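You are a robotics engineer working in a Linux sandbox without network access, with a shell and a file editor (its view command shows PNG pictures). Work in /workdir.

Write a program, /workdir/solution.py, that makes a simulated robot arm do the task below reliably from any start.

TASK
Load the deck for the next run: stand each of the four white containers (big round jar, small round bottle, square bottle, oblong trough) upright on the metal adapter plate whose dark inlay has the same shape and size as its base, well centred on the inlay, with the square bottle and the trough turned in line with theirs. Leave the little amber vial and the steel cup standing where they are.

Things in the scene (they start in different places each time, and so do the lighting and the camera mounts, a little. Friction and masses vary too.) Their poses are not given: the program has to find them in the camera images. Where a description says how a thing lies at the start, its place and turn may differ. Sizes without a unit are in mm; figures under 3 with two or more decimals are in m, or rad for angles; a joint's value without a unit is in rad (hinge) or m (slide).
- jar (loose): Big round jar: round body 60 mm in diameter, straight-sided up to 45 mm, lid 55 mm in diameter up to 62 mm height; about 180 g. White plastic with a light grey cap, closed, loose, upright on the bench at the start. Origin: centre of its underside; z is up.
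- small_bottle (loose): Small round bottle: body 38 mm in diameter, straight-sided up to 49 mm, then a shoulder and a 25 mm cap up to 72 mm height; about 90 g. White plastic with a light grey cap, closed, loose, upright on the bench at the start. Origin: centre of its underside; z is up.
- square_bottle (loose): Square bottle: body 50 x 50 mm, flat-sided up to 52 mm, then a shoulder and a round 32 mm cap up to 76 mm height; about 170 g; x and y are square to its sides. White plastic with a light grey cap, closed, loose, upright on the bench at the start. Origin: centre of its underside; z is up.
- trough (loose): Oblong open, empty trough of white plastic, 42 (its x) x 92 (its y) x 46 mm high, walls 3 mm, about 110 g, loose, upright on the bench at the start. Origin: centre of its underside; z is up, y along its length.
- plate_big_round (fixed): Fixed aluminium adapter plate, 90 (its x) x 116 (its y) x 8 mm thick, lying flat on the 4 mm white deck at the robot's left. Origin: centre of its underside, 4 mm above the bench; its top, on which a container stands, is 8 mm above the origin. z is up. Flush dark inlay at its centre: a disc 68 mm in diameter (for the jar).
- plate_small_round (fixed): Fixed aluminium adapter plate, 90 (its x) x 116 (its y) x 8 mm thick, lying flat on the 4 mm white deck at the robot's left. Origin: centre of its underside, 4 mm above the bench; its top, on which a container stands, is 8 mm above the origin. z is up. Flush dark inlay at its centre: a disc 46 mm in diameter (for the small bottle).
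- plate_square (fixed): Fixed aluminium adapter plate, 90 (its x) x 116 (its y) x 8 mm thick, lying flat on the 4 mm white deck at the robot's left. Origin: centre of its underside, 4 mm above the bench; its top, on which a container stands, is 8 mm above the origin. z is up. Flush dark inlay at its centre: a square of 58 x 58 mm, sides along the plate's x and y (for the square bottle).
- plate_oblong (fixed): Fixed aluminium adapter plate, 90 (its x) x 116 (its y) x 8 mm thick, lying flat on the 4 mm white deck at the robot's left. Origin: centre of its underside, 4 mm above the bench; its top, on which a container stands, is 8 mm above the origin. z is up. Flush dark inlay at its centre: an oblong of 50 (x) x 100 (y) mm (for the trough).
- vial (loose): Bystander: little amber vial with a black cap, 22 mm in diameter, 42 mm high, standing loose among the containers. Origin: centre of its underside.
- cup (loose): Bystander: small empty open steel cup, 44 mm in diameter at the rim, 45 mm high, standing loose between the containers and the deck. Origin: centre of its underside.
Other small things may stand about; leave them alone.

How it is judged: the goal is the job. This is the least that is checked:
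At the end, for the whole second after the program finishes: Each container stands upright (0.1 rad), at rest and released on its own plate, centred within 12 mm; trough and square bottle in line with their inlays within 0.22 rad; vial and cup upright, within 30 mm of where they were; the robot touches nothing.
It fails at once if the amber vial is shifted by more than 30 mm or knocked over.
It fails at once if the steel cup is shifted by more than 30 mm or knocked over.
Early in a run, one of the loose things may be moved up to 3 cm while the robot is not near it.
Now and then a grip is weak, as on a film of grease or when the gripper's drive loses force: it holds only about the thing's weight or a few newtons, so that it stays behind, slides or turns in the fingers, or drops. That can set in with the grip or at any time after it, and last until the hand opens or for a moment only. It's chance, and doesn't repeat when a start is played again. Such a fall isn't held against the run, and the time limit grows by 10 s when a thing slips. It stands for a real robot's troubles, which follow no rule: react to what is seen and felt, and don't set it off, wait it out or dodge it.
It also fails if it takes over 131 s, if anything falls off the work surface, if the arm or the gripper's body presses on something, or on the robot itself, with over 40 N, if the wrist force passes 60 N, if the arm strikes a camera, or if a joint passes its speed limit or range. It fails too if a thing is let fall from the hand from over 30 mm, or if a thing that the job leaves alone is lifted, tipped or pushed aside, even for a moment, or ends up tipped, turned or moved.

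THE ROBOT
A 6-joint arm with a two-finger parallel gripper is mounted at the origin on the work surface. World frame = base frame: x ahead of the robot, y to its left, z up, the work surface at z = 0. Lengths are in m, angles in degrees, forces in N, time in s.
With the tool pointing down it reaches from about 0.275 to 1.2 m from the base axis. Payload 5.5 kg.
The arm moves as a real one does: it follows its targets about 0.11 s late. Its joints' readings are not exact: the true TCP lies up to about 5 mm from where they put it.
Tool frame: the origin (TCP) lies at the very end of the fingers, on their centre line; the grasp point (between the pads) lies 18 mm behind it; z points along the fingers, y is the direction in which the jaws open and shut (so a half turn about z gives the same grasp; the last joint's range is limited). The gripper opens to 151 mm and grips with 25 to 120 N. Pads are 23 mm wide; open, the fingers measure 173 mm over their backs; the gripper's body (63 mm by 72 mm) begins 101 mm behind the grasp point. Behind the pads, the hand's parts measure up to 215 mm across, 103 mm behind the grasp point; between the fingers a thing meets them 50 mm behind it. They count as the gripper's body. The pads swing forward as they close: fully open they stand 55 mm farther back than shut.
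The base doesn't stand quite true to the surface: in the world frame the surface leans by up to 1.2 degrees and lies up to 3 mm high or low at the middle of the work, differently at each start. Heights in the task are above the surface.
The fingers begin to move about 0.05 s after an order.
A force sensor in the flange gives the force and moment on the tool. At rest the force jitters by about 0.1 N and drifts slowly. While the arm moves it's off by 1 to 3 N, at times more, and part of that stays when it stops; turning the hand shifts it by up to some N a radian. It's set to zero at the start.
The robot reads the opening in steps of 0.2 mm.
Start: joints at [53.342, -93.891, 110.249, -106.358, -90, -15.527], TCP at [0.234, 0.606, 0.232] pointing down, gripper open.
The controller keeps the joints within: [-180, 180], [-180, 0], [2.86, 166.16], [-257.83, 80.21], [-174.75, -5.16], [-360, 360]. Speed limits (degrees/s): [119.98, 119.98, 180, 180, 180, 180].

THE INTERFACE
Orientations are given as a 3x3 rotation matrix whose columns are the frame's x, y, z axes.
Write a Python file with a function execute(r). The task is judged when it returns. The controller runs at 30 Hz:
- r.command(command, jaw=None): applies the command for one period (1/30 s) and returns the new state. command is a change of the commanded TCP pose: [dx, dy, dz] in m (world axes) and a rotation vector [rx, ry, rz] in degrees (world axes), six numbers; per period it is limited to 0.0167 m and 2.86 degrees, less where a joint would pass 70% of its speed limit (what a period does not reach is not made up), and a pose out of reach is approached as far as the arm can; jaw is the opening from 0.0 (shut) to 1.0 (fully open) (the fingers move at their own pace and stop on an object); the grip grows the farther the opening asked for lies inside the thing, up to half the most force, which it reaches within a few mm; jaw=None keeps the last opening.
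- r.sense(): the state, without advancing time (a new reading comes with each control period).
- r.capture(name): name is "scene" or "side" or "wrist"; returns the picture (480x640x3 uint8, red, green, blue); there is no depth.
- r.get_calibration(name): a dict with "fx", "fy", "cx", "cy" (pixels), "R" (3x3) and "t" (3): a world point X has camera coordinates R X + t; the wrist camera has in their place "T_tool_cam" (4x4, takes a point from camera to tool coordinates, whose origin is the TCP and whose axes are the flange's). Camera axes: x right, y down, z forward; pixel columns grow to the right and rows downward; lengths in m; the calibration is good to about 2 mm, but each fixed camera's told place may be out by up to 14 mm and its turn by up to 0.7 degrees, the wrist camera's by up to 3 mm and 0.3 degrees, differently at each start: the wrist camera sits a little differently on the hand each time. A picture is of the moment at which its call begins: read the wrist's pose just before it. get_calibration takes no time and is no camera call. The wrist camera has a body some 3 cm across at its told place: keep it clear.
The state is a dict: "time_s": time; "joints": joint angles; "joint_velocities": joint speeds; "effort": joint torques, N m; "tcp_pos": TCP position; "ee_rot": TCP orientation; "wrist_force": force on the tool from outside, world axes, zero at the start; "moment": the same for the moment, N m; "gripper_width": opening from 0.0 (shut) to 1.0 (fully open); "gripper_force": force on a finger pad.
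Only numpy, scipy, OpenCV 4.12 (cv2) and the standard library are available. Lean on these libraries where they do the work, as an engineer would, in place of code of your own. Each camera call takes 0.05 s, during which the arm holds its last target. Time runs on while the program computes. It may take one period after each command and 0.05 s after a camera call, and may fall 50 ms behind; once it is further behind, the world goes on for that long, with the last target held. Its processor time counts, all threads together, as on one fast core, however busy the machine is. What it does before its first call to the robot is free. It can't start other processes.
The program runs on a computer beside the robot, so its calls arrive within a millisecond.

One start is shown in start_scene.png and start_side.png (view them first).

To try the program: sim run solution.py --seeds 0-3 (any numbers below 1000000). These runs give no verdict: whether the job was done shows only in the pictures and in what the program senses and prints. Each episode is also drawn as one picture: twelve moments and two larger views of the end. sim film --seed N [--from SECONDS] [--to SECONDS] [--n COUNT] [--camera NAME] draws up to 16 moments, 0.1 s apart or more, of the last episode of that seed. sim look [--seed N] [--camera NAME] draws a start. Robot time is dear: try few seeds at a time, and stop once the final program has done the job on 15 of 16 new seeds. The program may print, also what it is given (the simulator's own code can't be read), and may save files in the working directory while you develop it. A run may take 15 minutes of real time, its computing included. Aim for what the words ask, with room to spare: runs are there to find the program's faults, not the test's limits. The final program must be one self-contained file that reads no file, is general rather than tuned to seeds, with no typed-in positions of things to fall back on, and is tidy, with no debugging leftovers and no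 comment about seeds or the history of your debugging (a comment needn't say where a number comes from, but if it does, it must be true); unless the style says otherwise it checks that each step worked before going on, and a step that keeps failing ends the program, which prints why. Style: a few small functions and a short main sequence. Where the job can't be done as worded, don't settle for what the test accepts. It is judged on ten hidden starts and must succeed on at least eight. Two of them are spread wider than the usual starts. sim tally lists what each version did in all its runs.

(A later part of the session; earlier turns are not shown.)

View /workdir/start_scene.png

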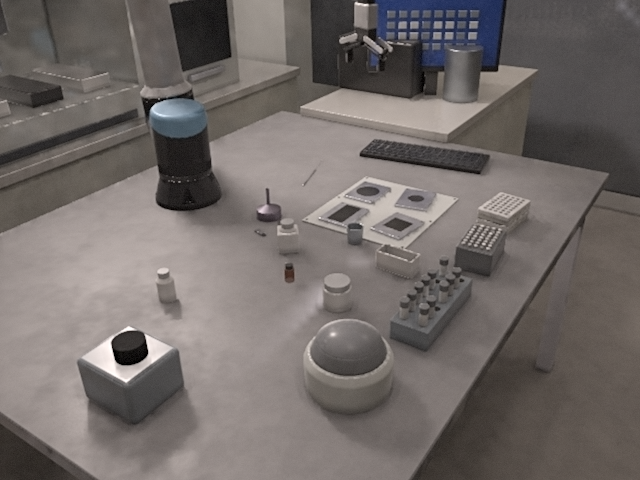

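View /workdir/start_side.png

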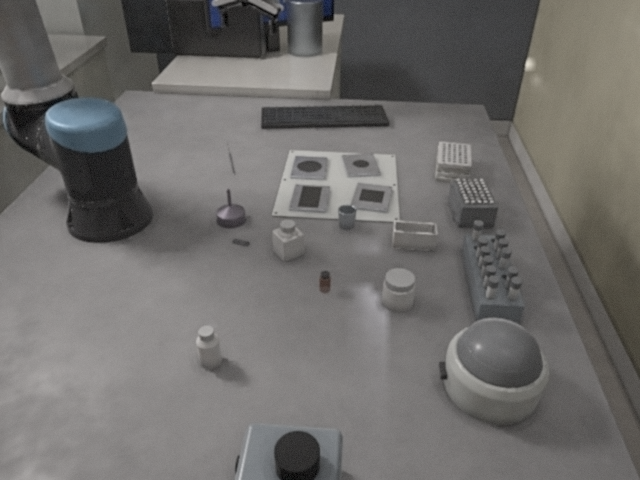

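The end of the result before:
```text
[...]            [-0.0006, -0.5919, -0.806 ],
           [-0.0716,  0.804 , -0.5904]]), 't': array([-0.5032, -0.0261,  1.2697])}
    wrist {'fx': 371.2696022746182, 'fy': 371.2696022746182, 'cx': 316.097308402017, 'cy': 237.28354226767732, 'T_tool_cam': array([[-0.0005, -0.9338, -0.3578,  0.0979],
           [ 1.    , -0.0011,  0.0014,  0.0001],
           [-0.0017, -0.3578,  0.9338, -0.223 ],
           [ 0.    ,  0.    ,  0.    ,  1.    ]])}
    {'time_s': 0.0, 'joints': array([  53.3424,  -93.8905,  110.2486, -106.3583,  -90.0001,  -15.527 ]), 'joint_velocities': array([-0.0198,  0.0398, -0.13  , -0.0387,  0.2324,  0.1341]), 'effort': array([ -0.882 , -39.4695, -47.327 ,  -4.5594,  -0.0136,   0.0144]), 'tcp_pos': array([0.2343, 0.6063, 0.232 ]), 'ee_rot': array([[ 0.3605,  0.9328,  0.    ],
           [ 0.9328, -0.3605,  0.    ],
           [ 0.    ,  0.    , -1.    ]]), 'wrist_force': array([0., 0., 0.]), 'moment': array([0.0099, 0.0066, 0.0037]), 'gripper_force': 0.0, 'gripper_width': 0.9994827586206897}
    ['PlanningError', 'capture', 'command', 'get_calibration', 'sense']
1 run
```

```bash
cd /workdir; mkdir -p data; cat > p1.py <<'E'
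import numpy as np, pickle, time, os
from scipy.spatial.transform import Rotation as Rot
def down(yaw):
    c,s=np.cos(yaw),np.sin(yaw)
    return np.array([[c,s,0],[s,-c,0],[0,0,-1.]])
def move(r,p,R,jaw=None,v=0.35):
    s=r.sense(); d=np.array(p)-s['tcp_pos']; w=Rot.from_matrix(R@s['ee_rot'].T).as_rotvec(degrees=True)
    n=int(30*max(1.5*np.linalg.norm(d)/v,1.5*np.linalg.norm(w)/80,0.3))+1
    u=np.linspace(0,1,n+1); u=u*u*(3-2*u)
    for k in np.diff(u): r.command(np.r_[d*k,w*k],jaw)
    for k in range(8): s=r.command(np.zeros(6))
    print(round(s['time_s'],2),np.round((s['tcp_pos']-p)*1000,2),np.round(s['wrist_force'],1),np.abs(s['joint_velocities']).max().round(2))
def execute(r):
    out=dict(cal={n:r.get_calibration(n) for n in("scene","side","wrist")},views=[])
    out['scene']=r.capture('scene');out['side']=r.capture('side')
    for y in (0.36,0.28,0.12,0.04,-0.12,-0.20):
        move(r,[0.58,y,0.33],down(0))
        s=r.sense(); out['views'].append((s,r.capture('wrist')))
    pickle.dump(out,open(f'data/a{len(os.listdir("data"))}.pkl','wb'))
E
sim run p1.py --seeds 2; sim run p1.py --seeds 6; ls data
cat > show.py <<'E'
import pickle,sys,cv2,numpy as np
d=pickle.load(open(sys.argv[1],'rb'))
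im=[v[1][...,::-1] for v in d['views']]
while len(im)%3: im.append(im[0]*0)
cv2.imwrite('m.png',np.vstack([np.hstack(im[i:i+3]) for i in range(0,len(im),3)]))
E
python3 show.py data/a0.pkl; cp m.png m0.png;python3 show.py data/a1.pkl
```

View /workdir/m0.png

View /workdir/m.png

```text
seed 2: ran (7.7 s)
  peaks (forces smoothed over 0.04 s; joint_speed as a share of its limit): {'wrist_N': 3.36, 'joint_speed': 0.27}
  printed:
    2.27 [ 0.02 -0.02 -0.02] [-2.4 -1.3  0.1] 0.17
    2.95 [ 0.02 -0.    0.05] [-2.3 -1.3 -0.2] 0.19
    3.97 [-0.   -0.   -0.02] [-2.2 -1.2  0.2] 0.26
    4.65 [ 0.01  0.01 -0.01] [-1.9 -1.2  0.2] 0.31
    5.67 [-0.02  0.01 -0.04] [-2.2 -1.2 -0.1] 0.19
    6.35 [-0.02  0.   -0.04] [-1.9 -1.2 -0. ] 0.21
seed 2 drawn, picture: /workdir/pics/film_2_2.png
1 run
seed 6: ran (7.7 s)
  peaks (forces smoothed over 0.04 s; joint_speed as a share of its limit): {'wrist_N': 3.38, 'joint_speed': 0.27}
  printed:
    2.27 [ 0.02 -0.01 -0.02] [ 2.5 -4.5 -0.2] 0.18
    2.95 [ 0.02 -0.01  0.06] [ 3.1 -4.6  0. ] 0.3
    3.97 [-0.    0.01 -0.02] [ 3.  -4.4 -0.2] 0.18
    4.65 [ 0.01  0.01 -0.01] [ 2.9 -4.8  0.3] 0.4
    5.67 [-0.01  0.   -0.03] [ 3.1 -5.   0.1] 0.17
    6.35 [-0.02  0.   -0.05] [ 3.1 -4.5  0.1] 0.36
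seed 6 drawn, picture: /workdir/pics/film_3_6.png
1 run
a0.pkl
a1.pkl
```

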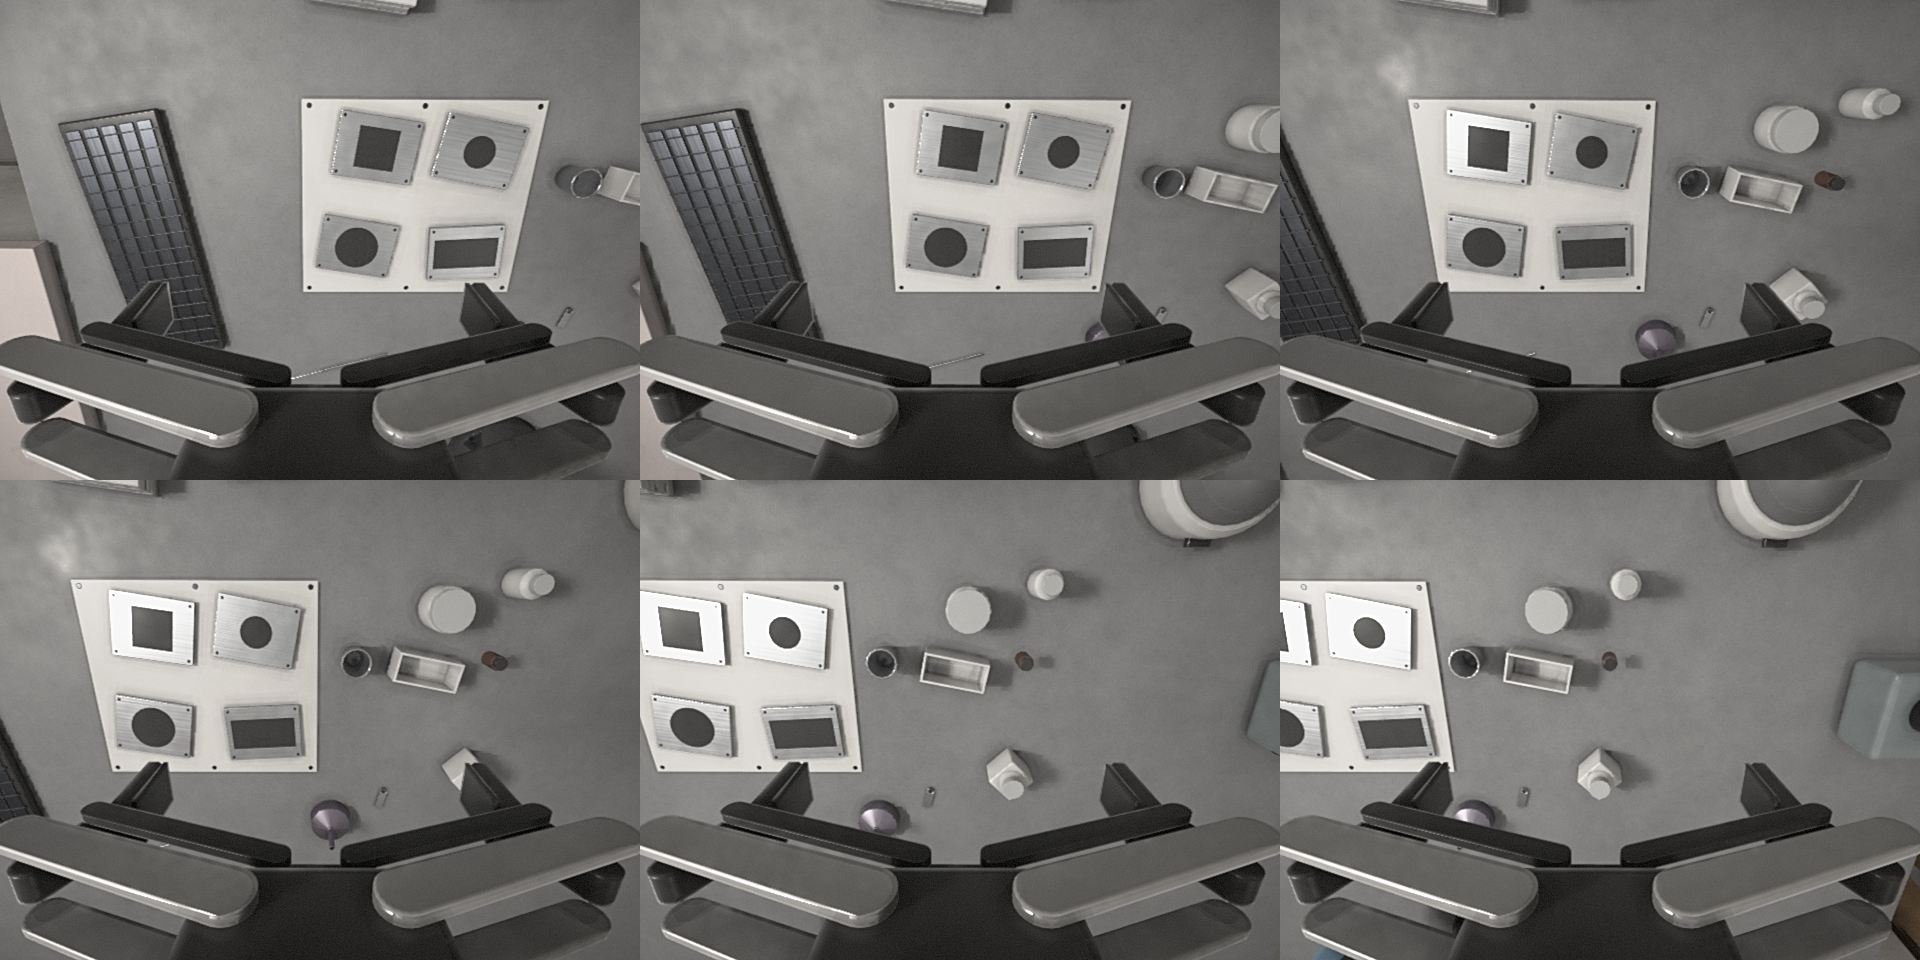

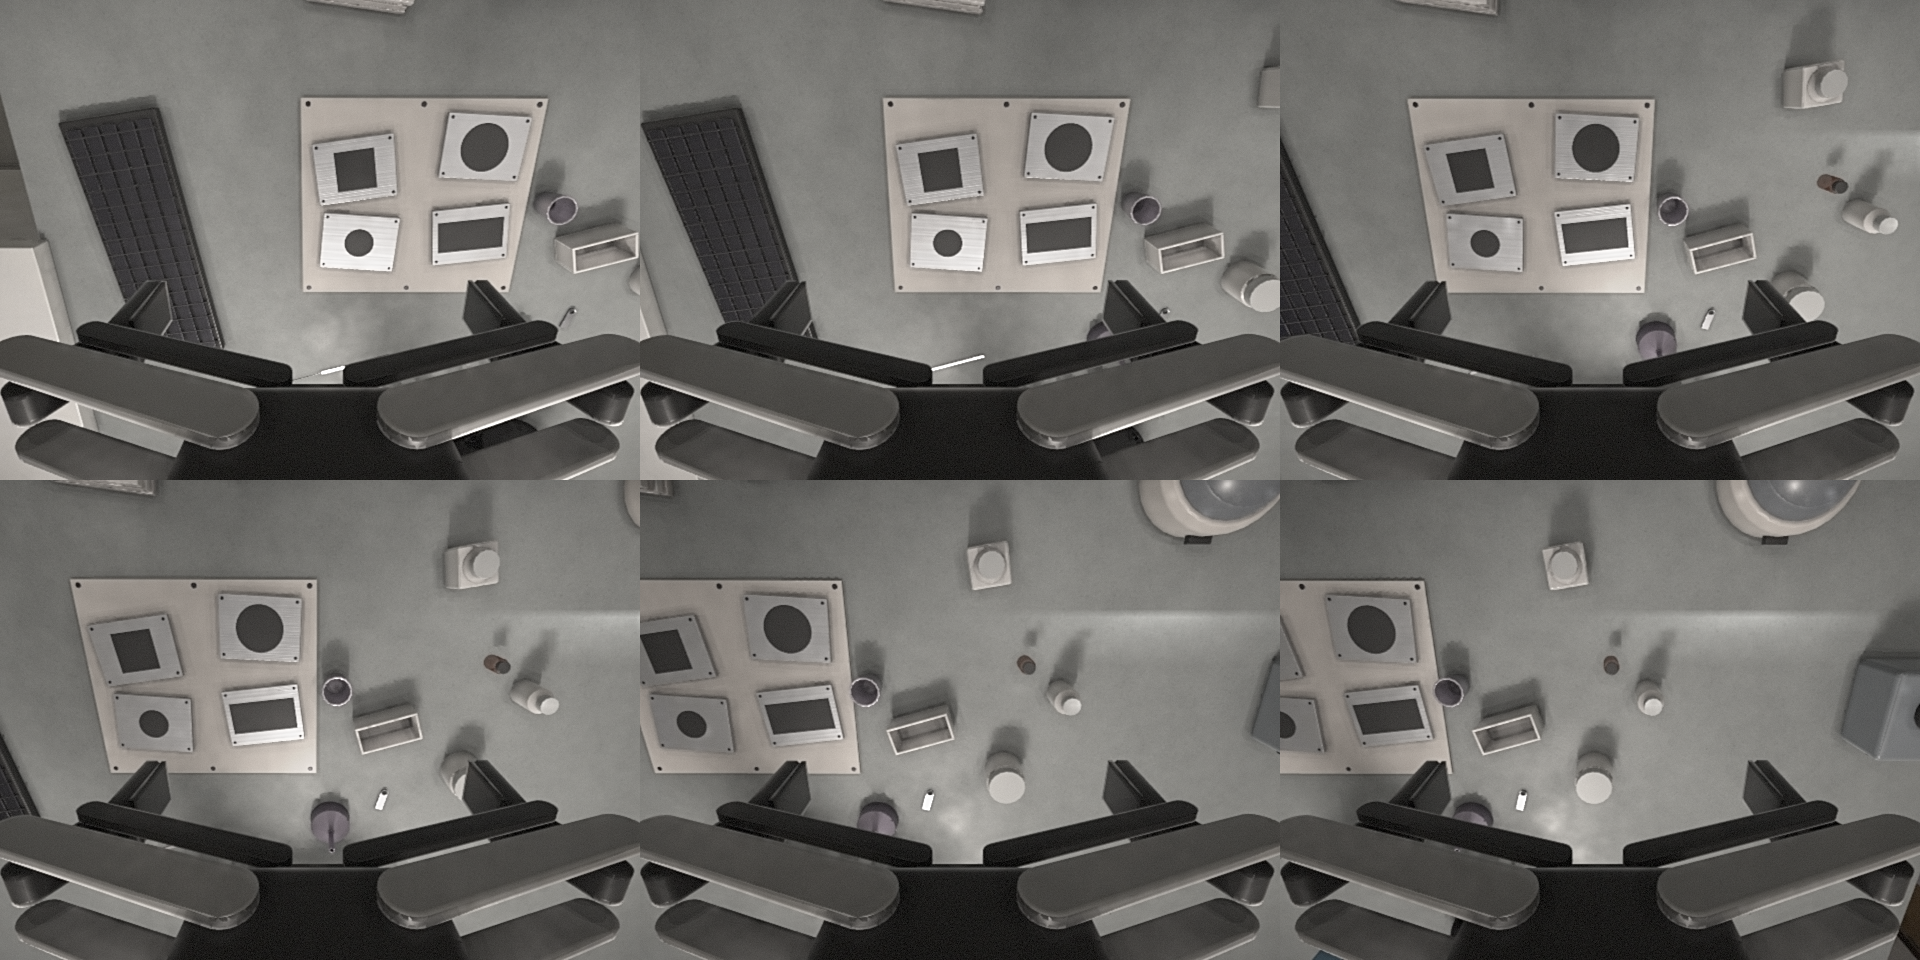

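```bash
cd /workdir; python3 -c "
import pickle,cv2,numpy as np
a=pickle.load(open('data/a0.pkl','rb'));b=pickle.load(open('data/a1.pkl','rb'))
f=lambda im:cv2.resize(im[...,::-1],None,fx=3,fy=3,interpolation=cv2.INTER_CUBIC)
cv2.imwrite('m.png',np.hstack([f(a['views'][3][1][50:380,290:590]),f(b['views'][3][1][50:380,290:590])]))
for d in (a,b): print(d['cal']['wrist'])
"; for s in 11 12 13 14 15 16 17 18 19 20 21 22; do sim look --seed $s --camera side; done >/tmp/l; python3 -c "
import cv2,numpy as np
im=[cv2.imread(l.split()[-1])[100:440,100:580] for l in open('/tmp/l')]
cv2.imwrite('m0.png',np.vstack([np.hstack(im[i:i+4]) for i in (0,4,8)]))"
```

View /workdir/m.png

View /workdir/m0.png

```text
{'fx': 371.2696022746182, 'fy': 371.2696022746182, 'cx': 316.097308402017, 'cy': 237.28354226767732, 'T_tool_cam': array([[-5.23020590e-04, -9.33788709e-01, -3.57824501e-01,
         9.79324054e-02],
       [ 9.99998484e-01, -1.08260254e-03,  1.36352381e-03,
         1.03650535e-04],
       [-1.66062485e-03, -3.57823245e-01,  9.33787860e-01,
        -2.23012995e-01],
       [ 0.00000000e+00,  0.00000000e+00,  0.00000000e+00,
         1.00000000e+00]])}
{'fx': 371.2696022746182, 'fy': 371.2696022746182, 'cx': 316.097308402017, 'cy': 237.28354226767732, 'T_tool_cam': array([[-5.23020590e-04, -9.33788709e-01, -3.57824501e-01,
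         9.79346667e-02],
       [ 9.99998484e-01, -1.08260254e-03,  1.36352381e-03,
         1.05058260e-04],
       [-1.66062485e-03, -3.57823245e-01,  9.33787860e-01,
        -2.23010562e-01],
       [ 0.00000000e+00,  0.00000000e+00,  0.00000000e+00,
         1.00000000e+00]])}
```

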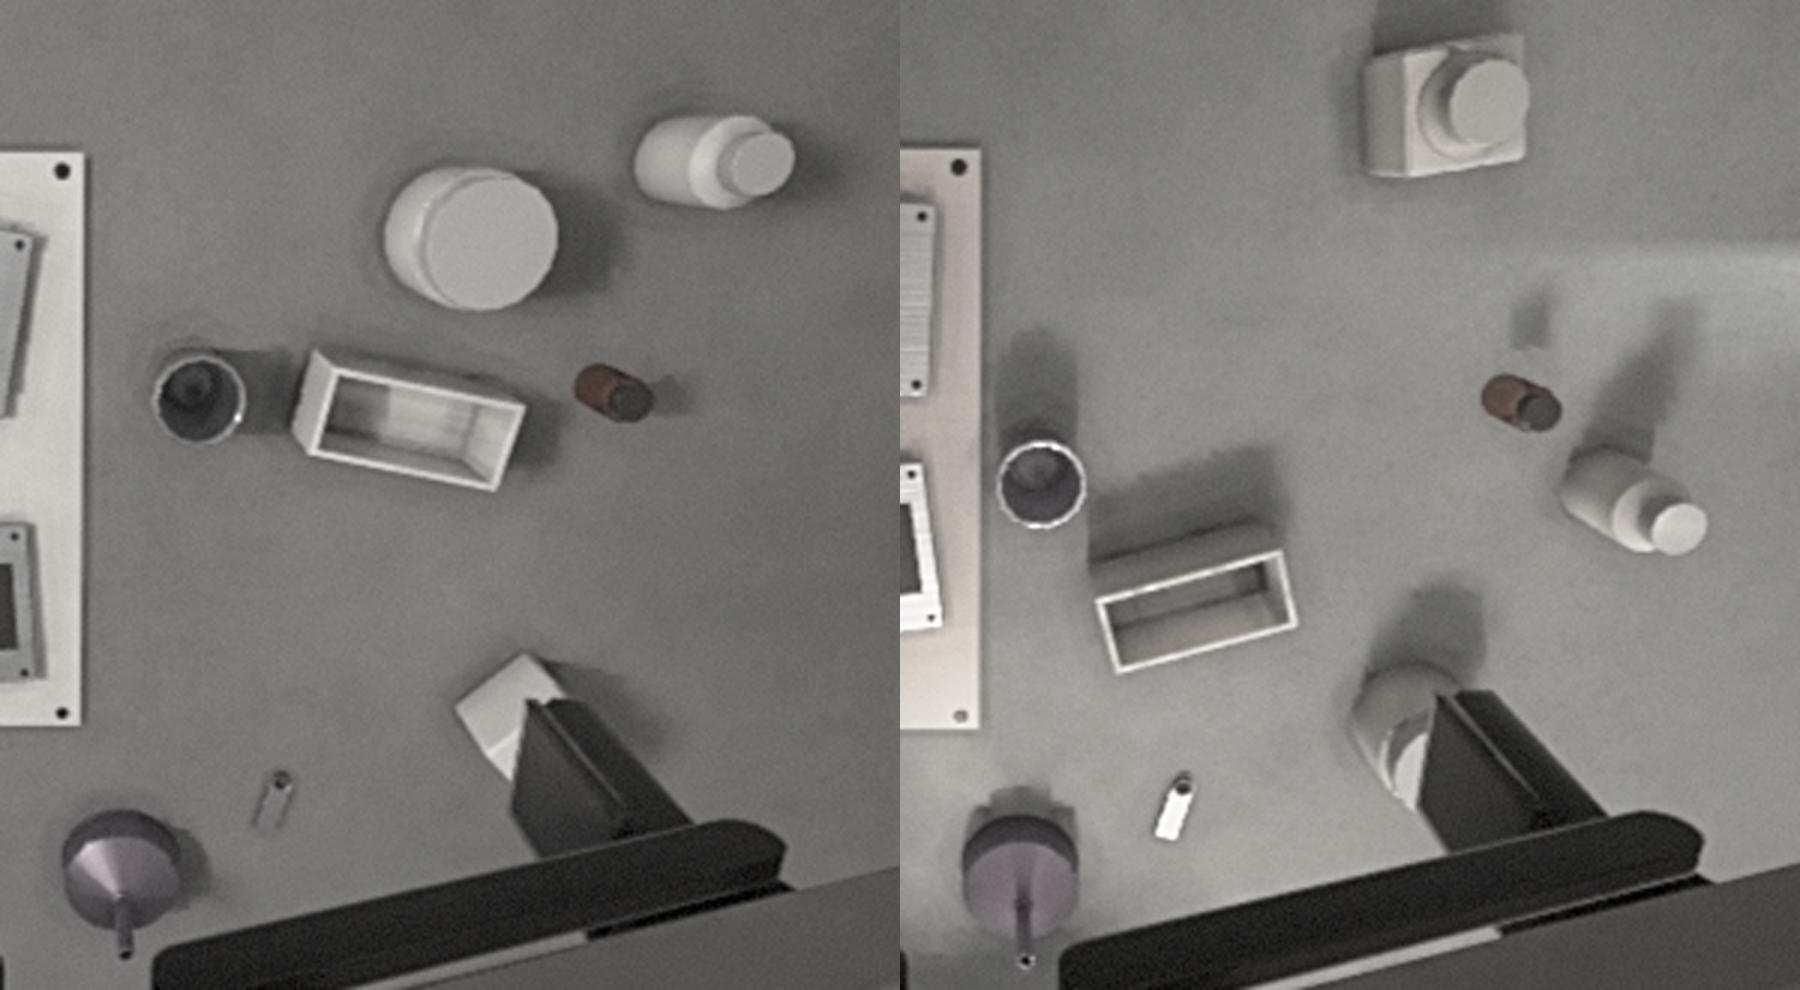

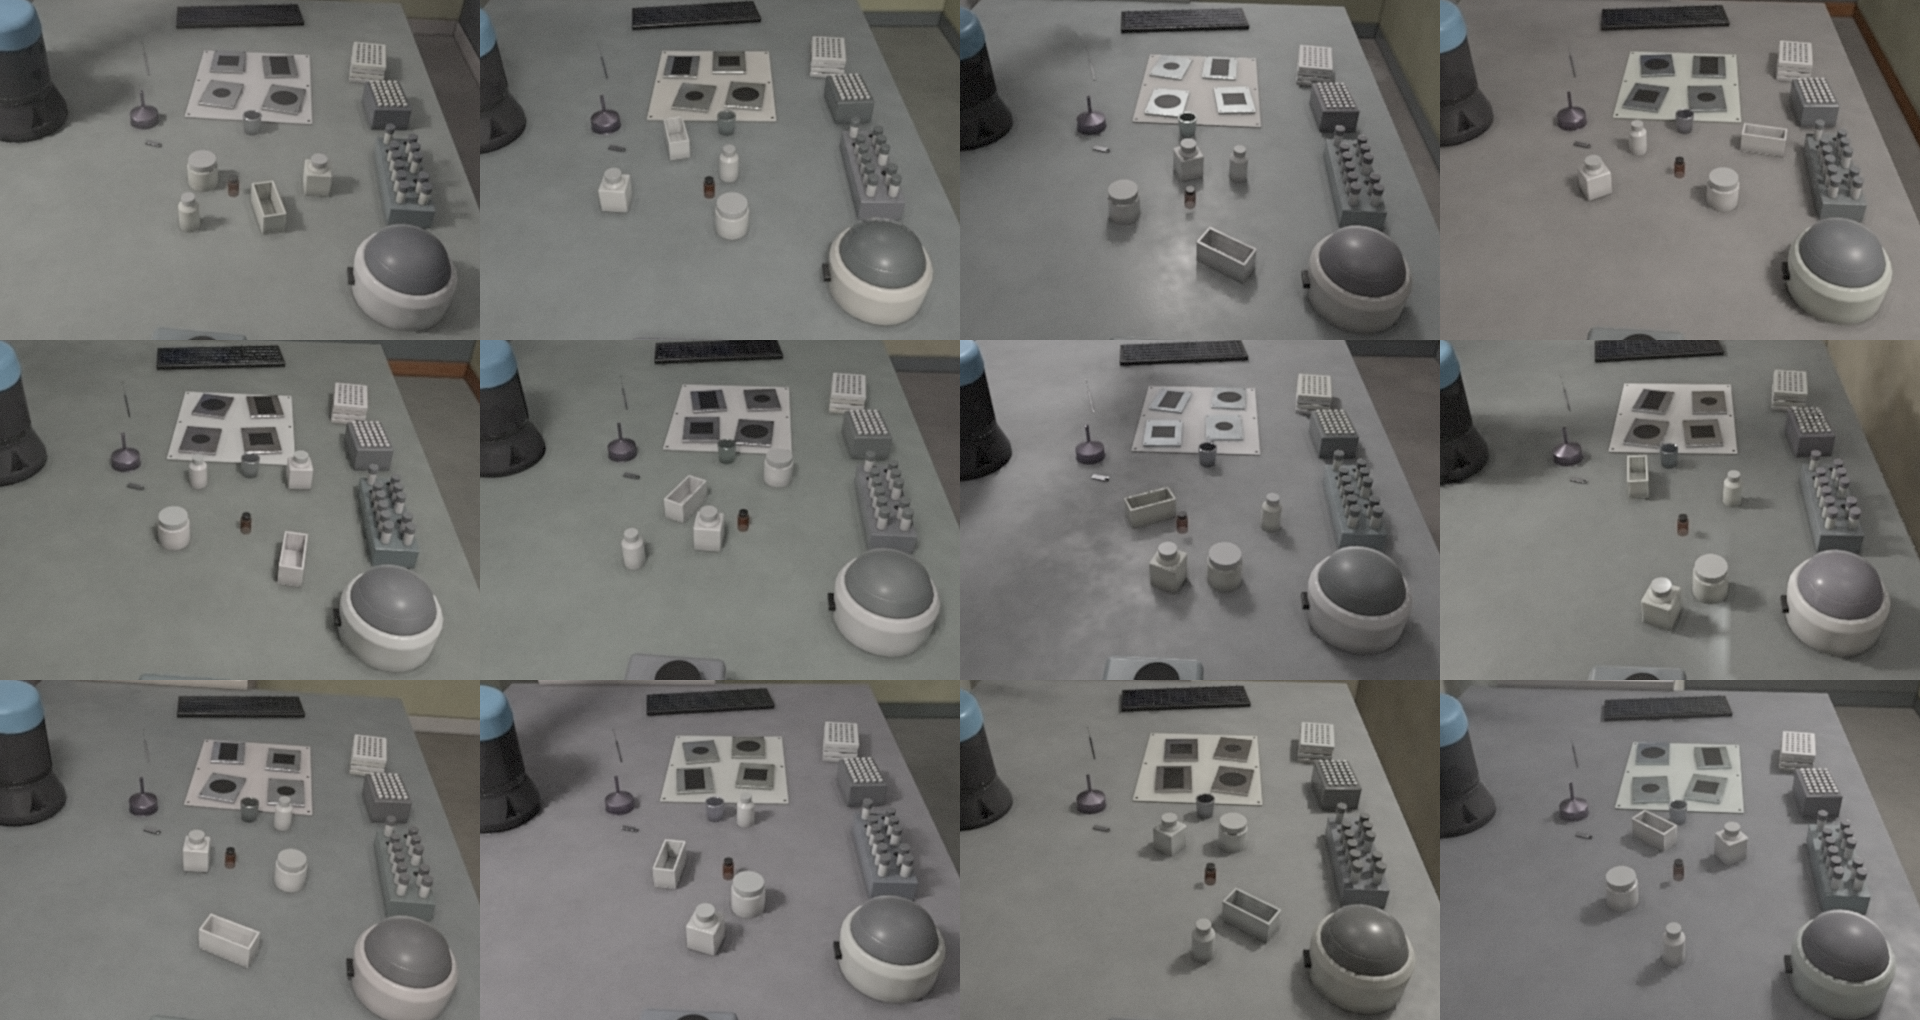

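```bash
cd /workdir; python3 - <<'E'
s=open('p1.py').read()
s=s.replace("for y in (0.36,0.28,0.12,0.04,-0.12,-0.20):\n        move(r,[0.58,y,0.33],down(0))",
"for x,y,z,a in [(0.50,0.32,0.26,90),(0.55,0.30,0.28,0),(0.53,0.27,0.26,-90),(0.63,0.10,0.30,-90),(0.45,0.0,0.30,-90),(0.63,-0.10,0.30,-90),(0.45,-0.20,0.30,-90),(0.60,-0.28,0.30,-90)]:\n        move(r,[x,y,z],down(np.radians(a)))").replace("data/a","data/b").replace("    print(round","    0 and print(round")
open('p1.py','w').write(s)
E
for s in 13 17 21; do sim run p1.py --seeds $s; done; ls data; python3 show.py data/b2.pkl
```

View /workdir/m.png

```text
seed 13: ran (13.33 s)
  peaks (forces smoothed over 0.04 s; joint_speed as a share of its limit): {'wrist_N': 2.55, 'joint_speed': 0.42}
seed 13 drawn, picture: /workdir/pics/film_4_13.png
1 run
seed 17: ran (13.33 s)
  peaks (forces smoothed over 0.04 s; joint_speed as a share of its limit): {'wrist_N': 2.56, 'joint_speed': 0.42}
seed 17 drawn, picture: /workdir/pics/film_5_17.png
1 run
seed 21: ran (13.33 s)
  peaks (forces smoothed over 0.04 s; joint_speed as a share of its limit): {'wrist_N': 2.54, 'joint_speed': 0.42}
seed 21 drawn, picture: /workdir/pics/film_6_21.png
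1 run
a0.pkl
a1.pkl
b2.pkl
b3.pkl
b4.pkl
```

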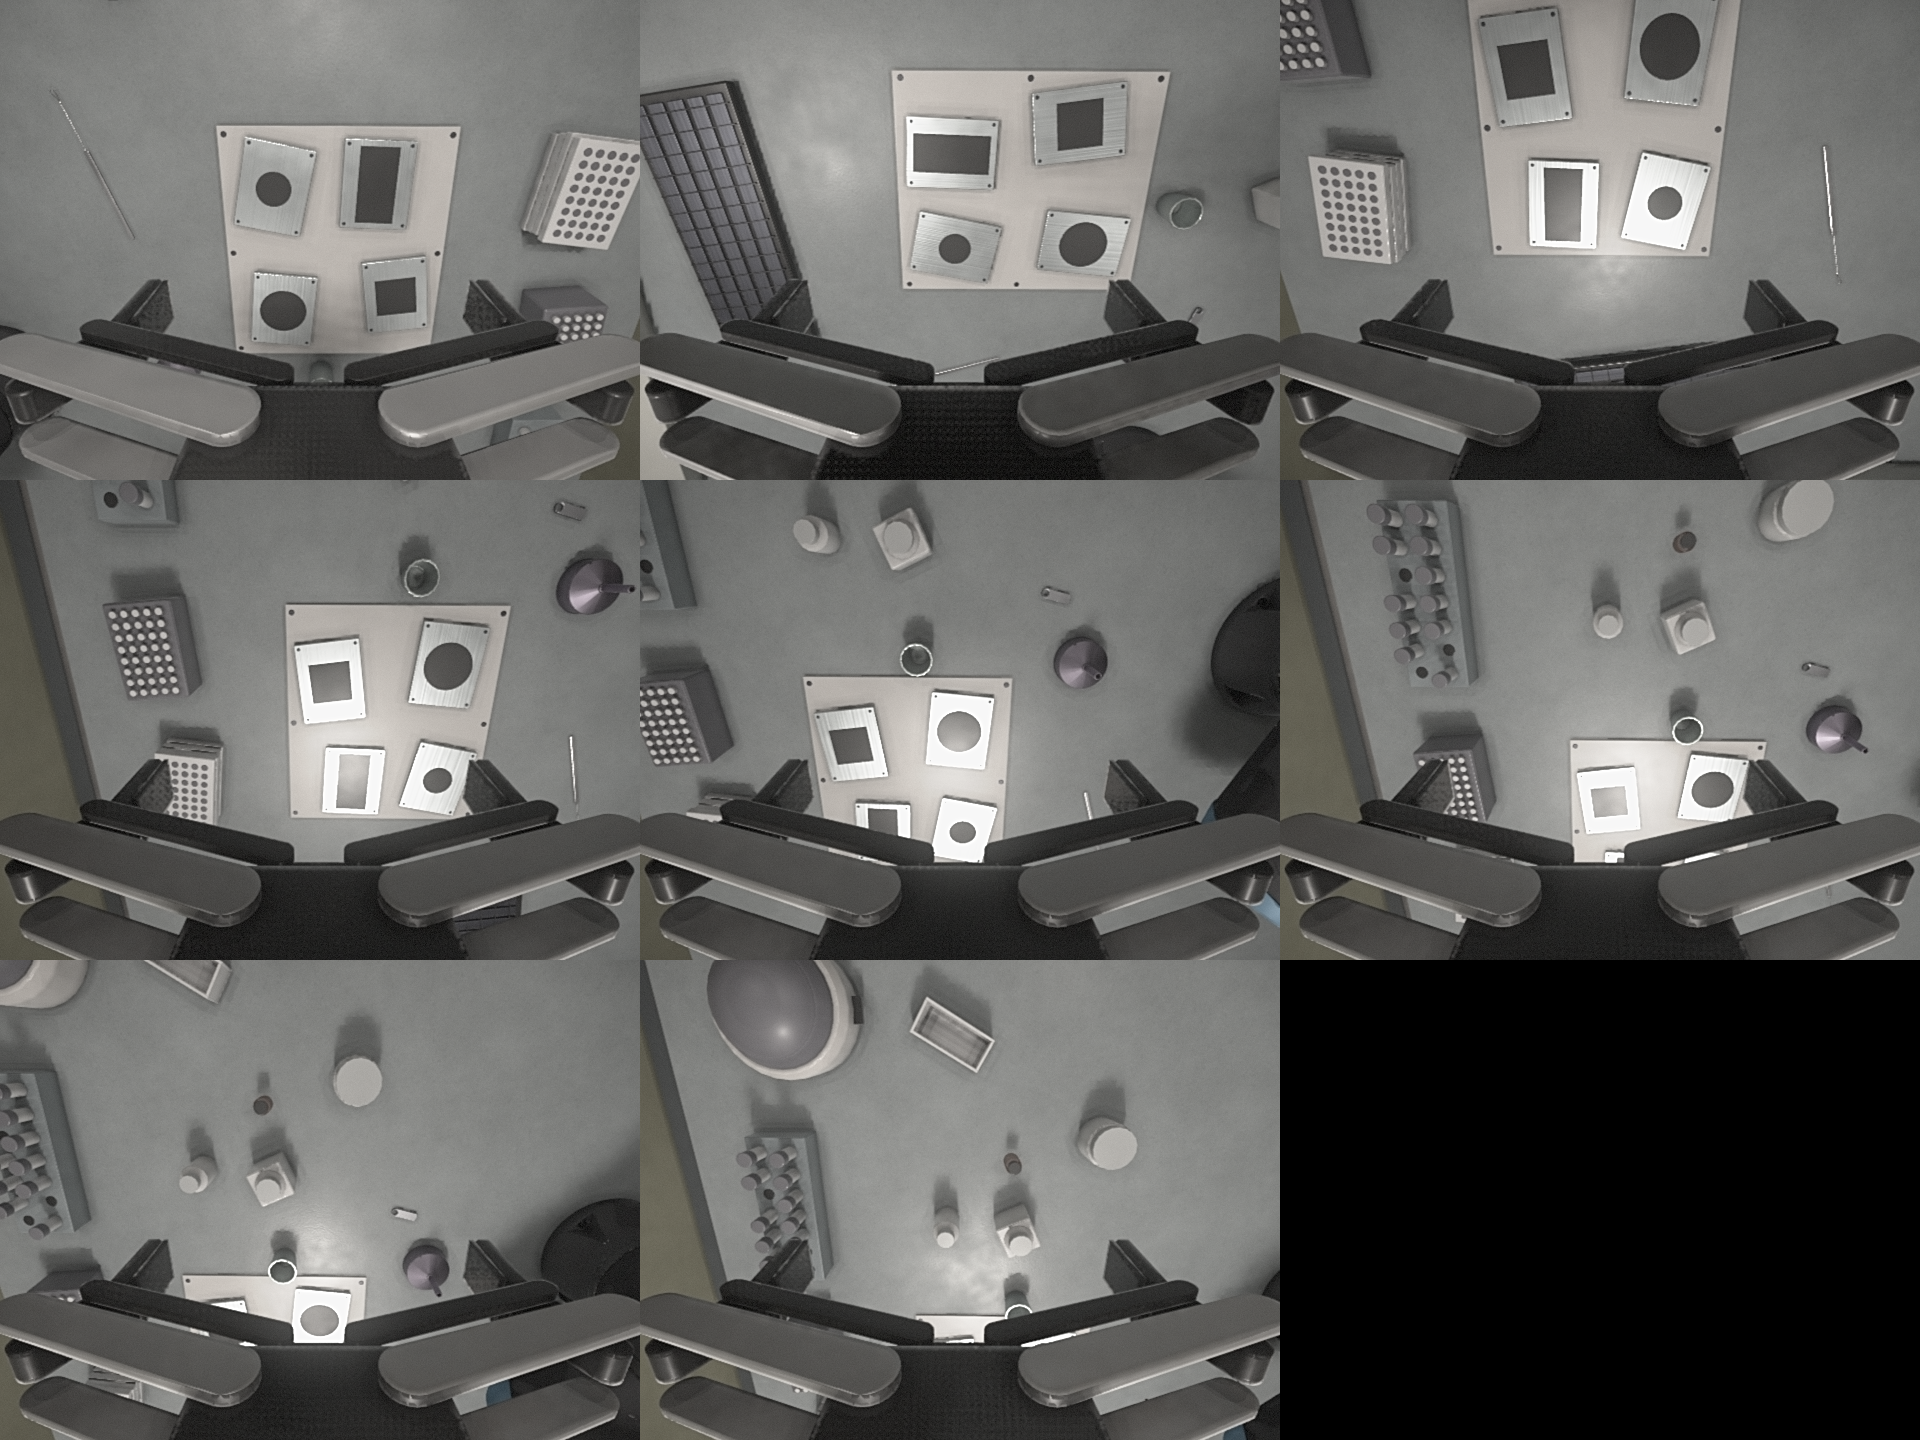

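```bash
cd /workdir; cat > vis.py <<'E'
import itertools

import cv2
import numpy as np
from scipy import ndimage, optimize, sparse
from scipy.spatial.transform import Rotation

cv2.setNumThreads(1)

# ---------------------------------------------------------------- the things
# A shape is a stack of prisms (section, bottom, top), lowest first. A section is (radius,) or
# (half x, half y). A pose is (x, y, z, yaw) of the centre of the underside.
CONTAINERS = {
    "jar": [((.030,), 0, .045), ((.0275,), .050, .062)],
    "small bottle": [((.019,), 0, .049), ((.0125,), .060, .072)],
    "square bottle": [((.025, .025), 0, .052), ((.016,), .063, .076)],
    "trough": [((.021, .046), 0, .046), ((.018, .043), .046, .046)],
}
BYSTANDERS = {
    "vial": [((.011,), 0, .030), ((.009,), .034, .042)],
    "cup": [((.022,), .045, .045), ((.020,), .045, .045)],
}
PLATE_TOP = .012
PLATE = (.045, .058)
INLAYS = {f"{name} inlay": [(section, PLATE_TOP, PLATE_TOP)]
          for name, section in zip(CONTAINERS, [(.034,), (.023,), (.029, .029), (.025, .050)])}
SHAPES = {**CONTAINERS, **BYSTANDERS, **INLAYS}

# ---------------------------------------------------------------- vision
AREA = np.array([[.22, -.54], [.90, .58]])      # part of the bench that is mapped
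CELL = .002
FOCAL, CENTRE = 380, 340                        # the virtual camera that looks straight down
# Where the open hand shows in the wrist picture, with a margin.
HAND = np.array([(0, 322), (85, 308), (125, 268), (182, 268), (186, 325), (305, 352), (335, 352),
                 (445, 325), (450, 268), (505, 268), (545, 308), (640, 322), (640, 480), (0, 480)])


def turn(yaw):
    c, s = np.cos(yaw), np.sin(yaw)
    return np.array([[c, -s, 0], [s, c, 0], [0, 0, 1]])


def wrap(angle, period):
    return (angle + period / 2) % period - period / 2


def symmetry(name):
    """The turn that brings a thing back onto itself; 0 for a round one."""
    section = SHAPES[name][0][0]
    return 0 if len(section) == 1 else np.pi / 2 if section[0] == section[1] else np.pi


def rim(section, step=.003):
    """Points around a section and their outward normals, as complex numbers."""
    if len(section) == 1:
        normals = np.exp(1j * np.linspace(0, 2 * np.pi, int(2 * np.pi * section[0] / step), False))
        return section[0] * normals, normals
    points, normals = [], []
    for k in range(4):
        out, half = section[k % 2], section[1 - k % 2]
        along = np.linspace(-half, half, int(2 * half / step) + 1)
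        points.append((out + 1j * along) * 1j ** k)
        normals.append(np.full(len(along), 1j ** k))
    return np.concatenate(points), np.concatenate(normals)


class View:
    """A wrist picture, redrawn as if taken straight down with world axes, as a field of edges.

    Each pixel holds the doubled angle of the gradient as a complex number of length up to 1, so
    faint and strong, dark-light and light-dark edges count alike.
    """

    def __init__(self, image, tool, camera, mask_hand=True):
        self.image, self.tool = image, tool
        pose = tool @ camera["T_tool_cam"]
        self.xy, self.z = complex(*pose[:2, 3]), pose[2, 3]
        K = np.array([[camera["fx"], 0, camera["cx"]], [0, camera["fy"], camera["cy"]], [0, 0, 1]])
        nadir = np.array([[FOCAL, 0, -CENTRE], [0, FOCAL, -CENTRE], [0, 0, -1]])
        H, size = nadir @ pose[:3, :3] @ np.linalg.inv(K), (2 * CENTRE, 2 * CENTRE)
        valid = np.zeros(image.shape[:2], np.uint8)
        valid[3:-3, 3:-3] = 1
        if mask_hand:
            cv2.fillPoly(valid, [HAND], 0)
        self.valid = cv2.warpPerspective(valid, H, size).astype(np.float32)
        grey = cv2.cvtColor(image, cv2.COLOR_RGB2GRAY).astype(np.float32)
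        self.grey = cv2.GaussianBlur(cv2.warpPerspective(grey, H, size), (0, 0), .8)
        gx, gy = (cv2.Sobel(self.grey, -1, *d, scale=1 / 8) for d in ((1, 0), (0, 1)))
        weight = self.valid / (cv2.dilate(gx * gx + gy * gy, np.ones((3, 3))) + 2.0 ** 2)
        self.edges = cv2.merge([(gx * gx - gy * gy) * weight, 2 * gx * gy * weight])

    def pixel(self, xy, z):
        return (xy - self.xy) * (FOCAL / (self.z - z)) + complex(CENTRE, CENTRE)

    def sample(self, layer, pixels):
        pixels = np.atleast_2d(pixels).astype(np.complex64)
        return cv2.remap(layer, pixels.real.copy(), pixels.imag.copy(), cv2.INTER_LINEAR)

    def on_plane(self, layer, z, corner, size):
        """A layer resampled on the level plane at height z, one pixel per CELL."""
        scale, origin = CELL * FOCAL / (self.z - z), self.pixel(complex(*corner), z)
        M = np.array([[scale, 0, origin.real], [0, scale, origin.imag]])
        return cv2.warpAffine(layer, M, size, flags=cv2.INTER_LINEAR | cv2.WARP_INVERSE_MAP)


def pairs(points):
    return np.column_stack([points.real, points.imag]).astype(np.float32)


def outline(name, pose, view):
    """The edges of a thing that a view can see: offsets from its origin, heights and normals."""
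    centre, spin = complex(*pose[:2]), np.exp(1j * pose[3])
    parts, hulls = [], []
    for section, low, high in SHAPES[name][::-1]:
        xy, normal = (a * spin for a in rim(section))
        rows = [np.array([xy, np.full(len(xy), high), normal])]
        sight = view.xy - centre - xy
        front = (sight * normal.conj()).real > 0
        if low == 0:
            rows.append(np.array([xy, np.zeros(len(xy)), normal])[:, front])
        for i in np.flatnonzero(front != np.roll(front, 1)):
            count = int((high - low) * abs(sight[i]) / (view.z - pose[2]) / .003)
            rows.append(np.array([np.full(count, xy[i]), np.linspace(low, high, count),
                                  np.full(count, 1j * sight[i] / abs(sight[i]))]))
        rows = np.hstack(rows)
        pixels = pairs(view.pixel(centre + rows[0], pose[2] + rows[1].real))
        parts.append(rows[:, [all(cv2.pointPolygonTest(h, p, False) < 0 for h in hulls)
                              for p in pixels.tolist()]])
        hulls.append(cv2.convexHull(pixels))
    xy, z, normal = np.hstack(parts)
    return xy, z.real, normal


def coverage(name, pose, view):
    """The share of a thing's outline that lies in the usable part of a view."""
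    xy, z, _ = outline(name, pose, view)
    return view.sample(view.valid, view.pixel(complex(*pose[:2]) + xy, pose[2] + z)).mean()


def fit(name, pose, views, free_z=False, steps=(.002, .001, .0005, .00025)):
    """Lay a thing's outline on the edges of the views. Returns the pose and a score up to 1."""
    pose = np.array(pose, float)
    models = [(view, *outline(name, pose, view)) for view in views]
    yaw, arm = pose[3], max(SHAPES[name][0][0])
    three = (0, -1, 1)
    moves = np.array(list(itertools.product(three, three, three if free_z else [0],
                                            three if symmetry(name) else [0]))) * [1, 1, 2, 1 / arm]
    for step in steps:
        for _ in range(4):
            tries = pose + moves * step
            x, y, z, a = tries.T[:, :, None]
            spin, scores = np.exp(1j * (a - yaw)), 0
            for view, xy, height, normal in models:
                edge = view.sample(view.edges, view.pixel(x + 1j * y + xy * spin, z + height))
                scores += (edge.view(np.complex64)[..., 0] * (normal * spin).conj() ** 2).real.mean(1)
            best = scores.argmax()
            pose = tries[best]
            if best == 0:
                break
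    return pose, scores[best] / len(views)


def mean_edges(views, z, area):
    """The views' edges on the plane at height z, summed, and how many views see each cell."""
    size = tuple(np.round((area[1] - area[0]) / CELL).astype(int))
    total = sum(v.on_plane(v.edges, z, area[0], size) for v in views)
    return total, sum(v.on_plane(v.valid, z, area[0], size) for v in views)


def propose(name, views, area, z, count):
    """The poses in an area at which a thing's top rims best match the views."""
    layers = []
    for section, _, high in SHAPES[name]:
        total, seen = mean_edges(views, z + high, area)
        layers.append((rim(section, CELL), cv2.GaussianBlur(total / (seen[..., None] + .5), (0, 0), 1)))
    yaws = np.arange(0, symmetry(name) or .1, np.pi / 18)
    half = int(np.linalg.norm(SHAPES[name][0][0]) / CELL) + 2
    scores = np.zeros((len(yaws),) + seen.shape, np.float32)
    for score, yaw in zip(scores, yaws):
        for (xy, normal), edges in layers:
            kernel = np.zeros((2 * half + 1,) * 2, np.complex64)
            col, row = np.round(pairs(xy * np.exp(1j * yaw) / CELL)).astype(int).T + half
            np.add.at(kernel, (row, col), (normal * np.exp(1j * yaw)) ** 2)
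            for channel, part in zip(cv2.split(edges), (kernel.real, kernel.imag)):
                score += cv2.filter2D(channel, -1, part, borderType=cv2.BORDER_CONSTANT)
    best, poses = scores.max(0), []
    for _ in range(count):
        col, row = cv2.minMaxLoc(best)[3]
        poses.append([*(area[0] + CELL * np.array([col, row])), z, yaws[scores[:, row, col].argmax()]])
        cv2.circle(best, (col, row), 5, -1e9, -1)
    return poses
E
cat > t1.py <<'E'
import pickle,sys,time
from vis import *
np.set_printoptions(precision=4,suppress=True)
def T(s):
    M=np.eye(4);M[:3,:3]=s['ee_rot'];M[:3,3]=s['tcp_pos'];return M
for f in sys.argv[1:]:
    d=pickle.load(open(f,'rb'));t=time.process_time()
    views=[View(im,T(s),d['cal']['wrist']) for s,im in d['views']]
    print(f,time.process_time()-t)
    for n in SHAPES:
        t=time.process_time();res=[]
        for p in propose(n,views,AREA,0,5):
            vs=[v for v in views if coverage(n,p,v)>.9]
            if vs: res.append((*fit(n,p,vs,len(vs)>1),len(vs)))
        res.sort(key=lambda r:-r[1])
        print(n.ljust(20),round(time.process_time()-t,2),*[f'{p[:3]*1000//1} {s:.2f} {k} |' for p,s,k in res[:4]])
E
python3 t1.py data/*.pkl
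```

```text
data/a0.pkl 0.2575713449999999
jar                  0.17 [ 634. -137.    0.] 0.65 4 | [ 634. -137.    0.] 0.65 4 | [ 634. -137.    0.] 0.64 4 | [326.  19.   0.] 0.25 1 |
small bottle         0.17 [ 667. -240.    0.] 0.64 4 | [563. -17.  -4.] 0.38 6 | [ 387. -207.   15.] 0.24 2 | [562. -97.  -6.] 0.22 5 |
square bottle        0.76 [ 375. -206.   -8.] 0.58 2 | [558. -99.  -2.] 0.28 5 | [ 548. -140.   -7.] 0.24 4 | [466. 115.   5.] 0.19 4 |
trough               1.47 [ 549. -119.   -1.] 0.58 5 | [ 549. -119.   -1.] 0.58 5 | [ 549. -119.   -1.] 0.58 5 | [ 549. -119.   -1.] 0.58 5 |
vial                 0.15 [ 561. -221.   -1.] 0.59 4 | [303.  14.   0.] 0.24 1 | [290.  34.  -5.] 0.23 2 | [571. -15.  -1.] 0.19 6 |
cup                  0.19 [564. -18.  -4.] 0.41 6 | [ 368. -209.    4.] 0.38 2 | [305.  22.   0.] 0.36 1 | [ 665. -241.    7.] 0.32 4 |
jar inlay            0.11 [453. 296.  -2.] 0.87 5 | [287.  15.   0.] 0.47 1 | [ 632. -140.   -8.] 0.36 4 | [ 626. -191.  -23.] 0.28 4 |
small bottle inlay   0.09 [601. 125.   0.] 0.82 6 | [280.  20.   0.] 0.37 1 | [ 663. -244.  -12.] 0.35 4 | [ 537. -185.  -11.] 0.34 4 |
square bottle inlay  0.4 [606. 273.  -1.] 0.74 5 | [591. 275.  -1.] 0.38 5 | [448. 102.  -1.] 0.38 5 | [445. 144.  -3.] 0.38 4 |
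trough inlay         0.78 [443. 123.  -1.] 0.78 5 | [441. 132.  -5.] 0.60 6 | [442. 109.  -6.] 0.57 5 | [623. 355.  -9.] 0.44 4 |
data/a1.pkl 0.15367883900000034
jar                  0.18 [ 374. -198.    0.] 0.52 2 | [ 374. -198.    0.] 0.52 2 | [ 690. -156.   -5.] 0.28 4 | [ 685. -157.   -3.] 0.26 4 |
small bottle         0.21 [ 510. -279.    4.] 0.48 4 | [523.  10.  -1.] 0.34 6 | [ 692. -163.    2.] 0.27 4 | [ 696. -168.   -3.] 0.23 4 |
square bottle        0.75 [ 689. -163.    1.] 0.53 4 | [ 687. -157.  -19.] 0.31 4 | [649. 329. -16.] 0.26 4 | [ 680. -164.    4.] 0.24 4 |
trough               1.5 [458. -68.   4.] 0.54 5 | [458. -68.   4.] 0.54 5 | [455. -67.  -2.] 0.50 5 | [414. 312.   4.] 0.26 2 |
vial                 0.18 [ 557. -223.    4.] 0.58 4 | [ 596. -227.    3.] 0.18 4 | [ 518. -269.  -10.] 0.17 4 | [523.   6.  -7.] 0.15 6 |
cup                  0.2 [522.   9.  -2.] 0.44 6 | [ 685. -163.    3.] 0.29 4 | [ 509. -281.    8.] 0.28 4 | [ 695. -172.    1.] 0.22 4 |
jar inlay            0.1 [607. 120.   1.] 0.78 6 | [301.  15.   0.] 0.30 1 | [ 421. -209.   -6.] 0.30 2 | [ 689. -155.    3.] 0.26 4 |
small bottle inlay   0.12 [461. 292.   2.] 0.83 5 | [ 556. -289.   -4.] 0.28 4 | [508. -94.  -7.] 0.28 6 | [566.  16.  -6.] 0.27 6 |
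square bottle inlay  0.37 [575. 302.   1.] 0.74 5 | [400.  68.  -3.] 0.47 2 | [644. 352.  -8.] 0.40 4 | [ 425. -207.   -6.] 0.39 2 |
trough inlay         0.95 [474. 121.   3.] 0.74 6 | [474. 113.   1.] 0.58 6 | [472. 133.   1.] 0.52 6 | [648. 330.  -8.] 0.49 4 |
data/b2.pkl 0.17463628700000022
jar                  0.26 [ 398. -268.    1.] 0.59 2 | [ 516. -137.   -3.] 0.28 4 | [ 516. -137.   -3.] 0.27 4 | [ 506. -140.   -2.] 0.27 4 |
small bottle         0.23 [ 614. -143.    0.] 0.45 4 | [501.   6.  -6.] 0.33 5 | [ 512. -140.    5.] 0.27 4 | [ 792. -400.    0.] 0.25 1 |
square bottle        0.67 [ 511. -136.   -1.] 0.50 4 | [ 511. -136.    0.] 0.50 4 | [805. 268.  -2.] 0.22 2 | [ 796. -398.    0.] 0.22 1 |
trough               1.63 [ 603. -399.    0.] 0.67 1 | [ 606. -401.    0.] 0.56 1 | [ 610. -403.    0.] 0.45 1 | [791.  70.  -7.] 0.19 3 |
vial                 0.16 [ 520. -237.    0.] 0.62 3 | [ 807. -405.    0.] 0.38 1 | [862. -79.  -4.] 0.22 3 | [293.  31.  -4.] 0.22 4 |
cup                  0.19 [502.   4.  -2.] 0.43 5 | [ 511. -136.   11.] 0.34 4 | [ 806. -401.    0.] 0.32 1 | [294.  12. -11.] 0.30 4 |
jar inlay            0.12 [446. 121.   1.] 0.54 5 | [277.  15. -10.] 0.40 4 | [ 399. -265.   10.] 0.34 3 | [274.   1. -10.] 0.34 4 |
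small bottle inlay   0.13 [443. 301.   1.] 0.45 3 | [500. -23. -11.] 0.39 6 | [ 821. -402.    0.] 0.33 1 | [288.   5.  -2.] 0.31 4 |
square bottle inlay  0.46 [609. 144.  -1.] 0.48 6 | [ 514. -134.    9.] 0.30 4 | [624. 146.  -1.] 0.30 6 | [571. 278.   7.] 0.29 4 |
trough inlay         0.81 [ 605. -399.    0.] 0.62 1 | [574. 308.  -3.] 0.41 4 | [576. 299.   8.] 0.39 4 | [650. 327.   1.] 0.39 4 |
data/b3.pkl 0.12315150499999739
jar                  0.2 [ 589. -361.   -1.] 0.62 2 | [ 515. -354.  -16.] 0.30 2 | [ 508. -359.   -6.] 0.29 2 | [ 506. -348.   -1.] 0.28 2 |
small bottle         0.18 [ 679. -215.   -1.] 0.52 3 | [551.  -1.  -1.] 0.34 5 | [ 504. -349.    5.] 0.30 2 | [ 512. -353.    4.] 0.29 2 |
square bottle        0.61 [ 509. -353.   -1.] 0.58 2 | [ 509. -353.   -1.] 0.54 2 | [ 611. -409.    0.] 0.27 1 | [ 676. -216.   -8.] 0.19 3 |
trough               1.78 [ 443. -197.    1.] 0.62 3 | [ 443. -197.    1.] 0.62 3 | [ 443. -197.    1.] 0.61 3 | [ 446. -202.   13.] 0.43 3 |
vial                 0.26 [ 509. -235.   -1.] 0.52 3 | [ 798. -407.    0.] 0.37 1 | [ 862. -201.    2.] 0.22 2 | [864. -80.   3.] 0.22 3 |
cup                  0.26 [552.  -1.  -1.] 0.40 5 | [ 509. -353.    4.] 0.37 2 | [ 681. -214.    3.] 0.34 3 | [301.  -3.  -2.] 0.21 4 |
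jar inlay            0.15 [603. 309.   5.] 0.74 4 | [279.  17.  14.] 0.46 3 | [283.   1. -10.] 0.40 4 | [279.  15. -11.] 0.39 4 |
small bottle inlay   0.16 [589. 150.   3.] 0.74 6 | [566. -29.  -8.] 0.33 6 | [ 678. -215.   -9.] 0.33 3 | [289.  -2.  15.] 0.28 4 |
square bottle inlay  0.48 [440. 115.   1.] 0.68 5 | [455. 115.   2.] 0.40 6 | [424. 114.   1.] 0.38 4 | [ 512. -356.    1.] 0.36 2 |
trough inlay         0.88 [445. 288.   2.] 0.75 3 | [448. 300.   2.] 0.55 3 | [444. 280.   3.] 0.54 3 | [440.  64.  -8.] 0.45 3 |
data/b4.pkl 0.1540740679999999
jar                  0.21 [ 603. -107.   -1.] 0.52 4 | [ 469. -127.   -4.] 0.25 4 | [ 467. -118.  -11.] 0.25 4 | [ 478. -128.    0.] 0.24 4 |
small bottle         0.17 [ 553. -404.    0.] 0.45 1 | [542.  -4.  -6.] 0.31 5 | [ 472. -125.    4.] 0.27 4 | [ 526. -426.    0.] 0.22 1 |
square bottle        0.81 [ 474. -123.    2.] 0.51 4 | [ 474. -123.    2.] 0.50 4 | [852. 132.   0.] 0.23 1 | [ 675. -345.  -23.] 0.21 2 |
trough               1.59 [ 654. -333.    2.] 0.65 2 | [ 655. -332.    2.] 0.65 2 | [ 655. -332.    2.] 0.65 2 | [789.  63.   0.] 0.28 3 |
vial                 0.2 [ 559. -227.    2.] 0.61 3 | [883. -99.   0.] 0.45 1 | [ 836. -413.    0.] 0.34 1 | [ 825. -106.  -10.] 0.27 2 |
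cup                  0.24 [543.  -6.  -4.] 0.40 5 | [ 473. -123.   14.] 0.35 4 | [ 558. -402.    0.] 0.31 1 | [299.   1.  -5.] 0.27 4 |
jar inlay            0.11 [605. 134.  -4.] 0.60 6 | [277.  16.  14.] 0.54 3 | [279.  15.  -8.] 0.40 4 | [ 605. -106.    0.] 0.27 4 |
small bottle inlay   0.1 [607. 293.  -6.] 0.59 4 | [294.   4.  12.] 0.34 4 | [290.   8.  -4.] 0.32 4 | [289.  19. -10.] 0.32 4 |
square bottle inlay  0.35 [468. 281.  -4.] 0.57 4 | [465. 112.  -1.] 0.28 6 | [620.  97.  -6.] 0.28 4 | [283.  10.  -8.] 0.25 4 |
trough inlay         0.75 [459. 133.  -2.] 0.57 5 | [ 657. -331.    6.] 0.51 2 | [ 665. -337.    6.] 0.47 2 | [458. 144.  -7.] 0.42 5 |
```

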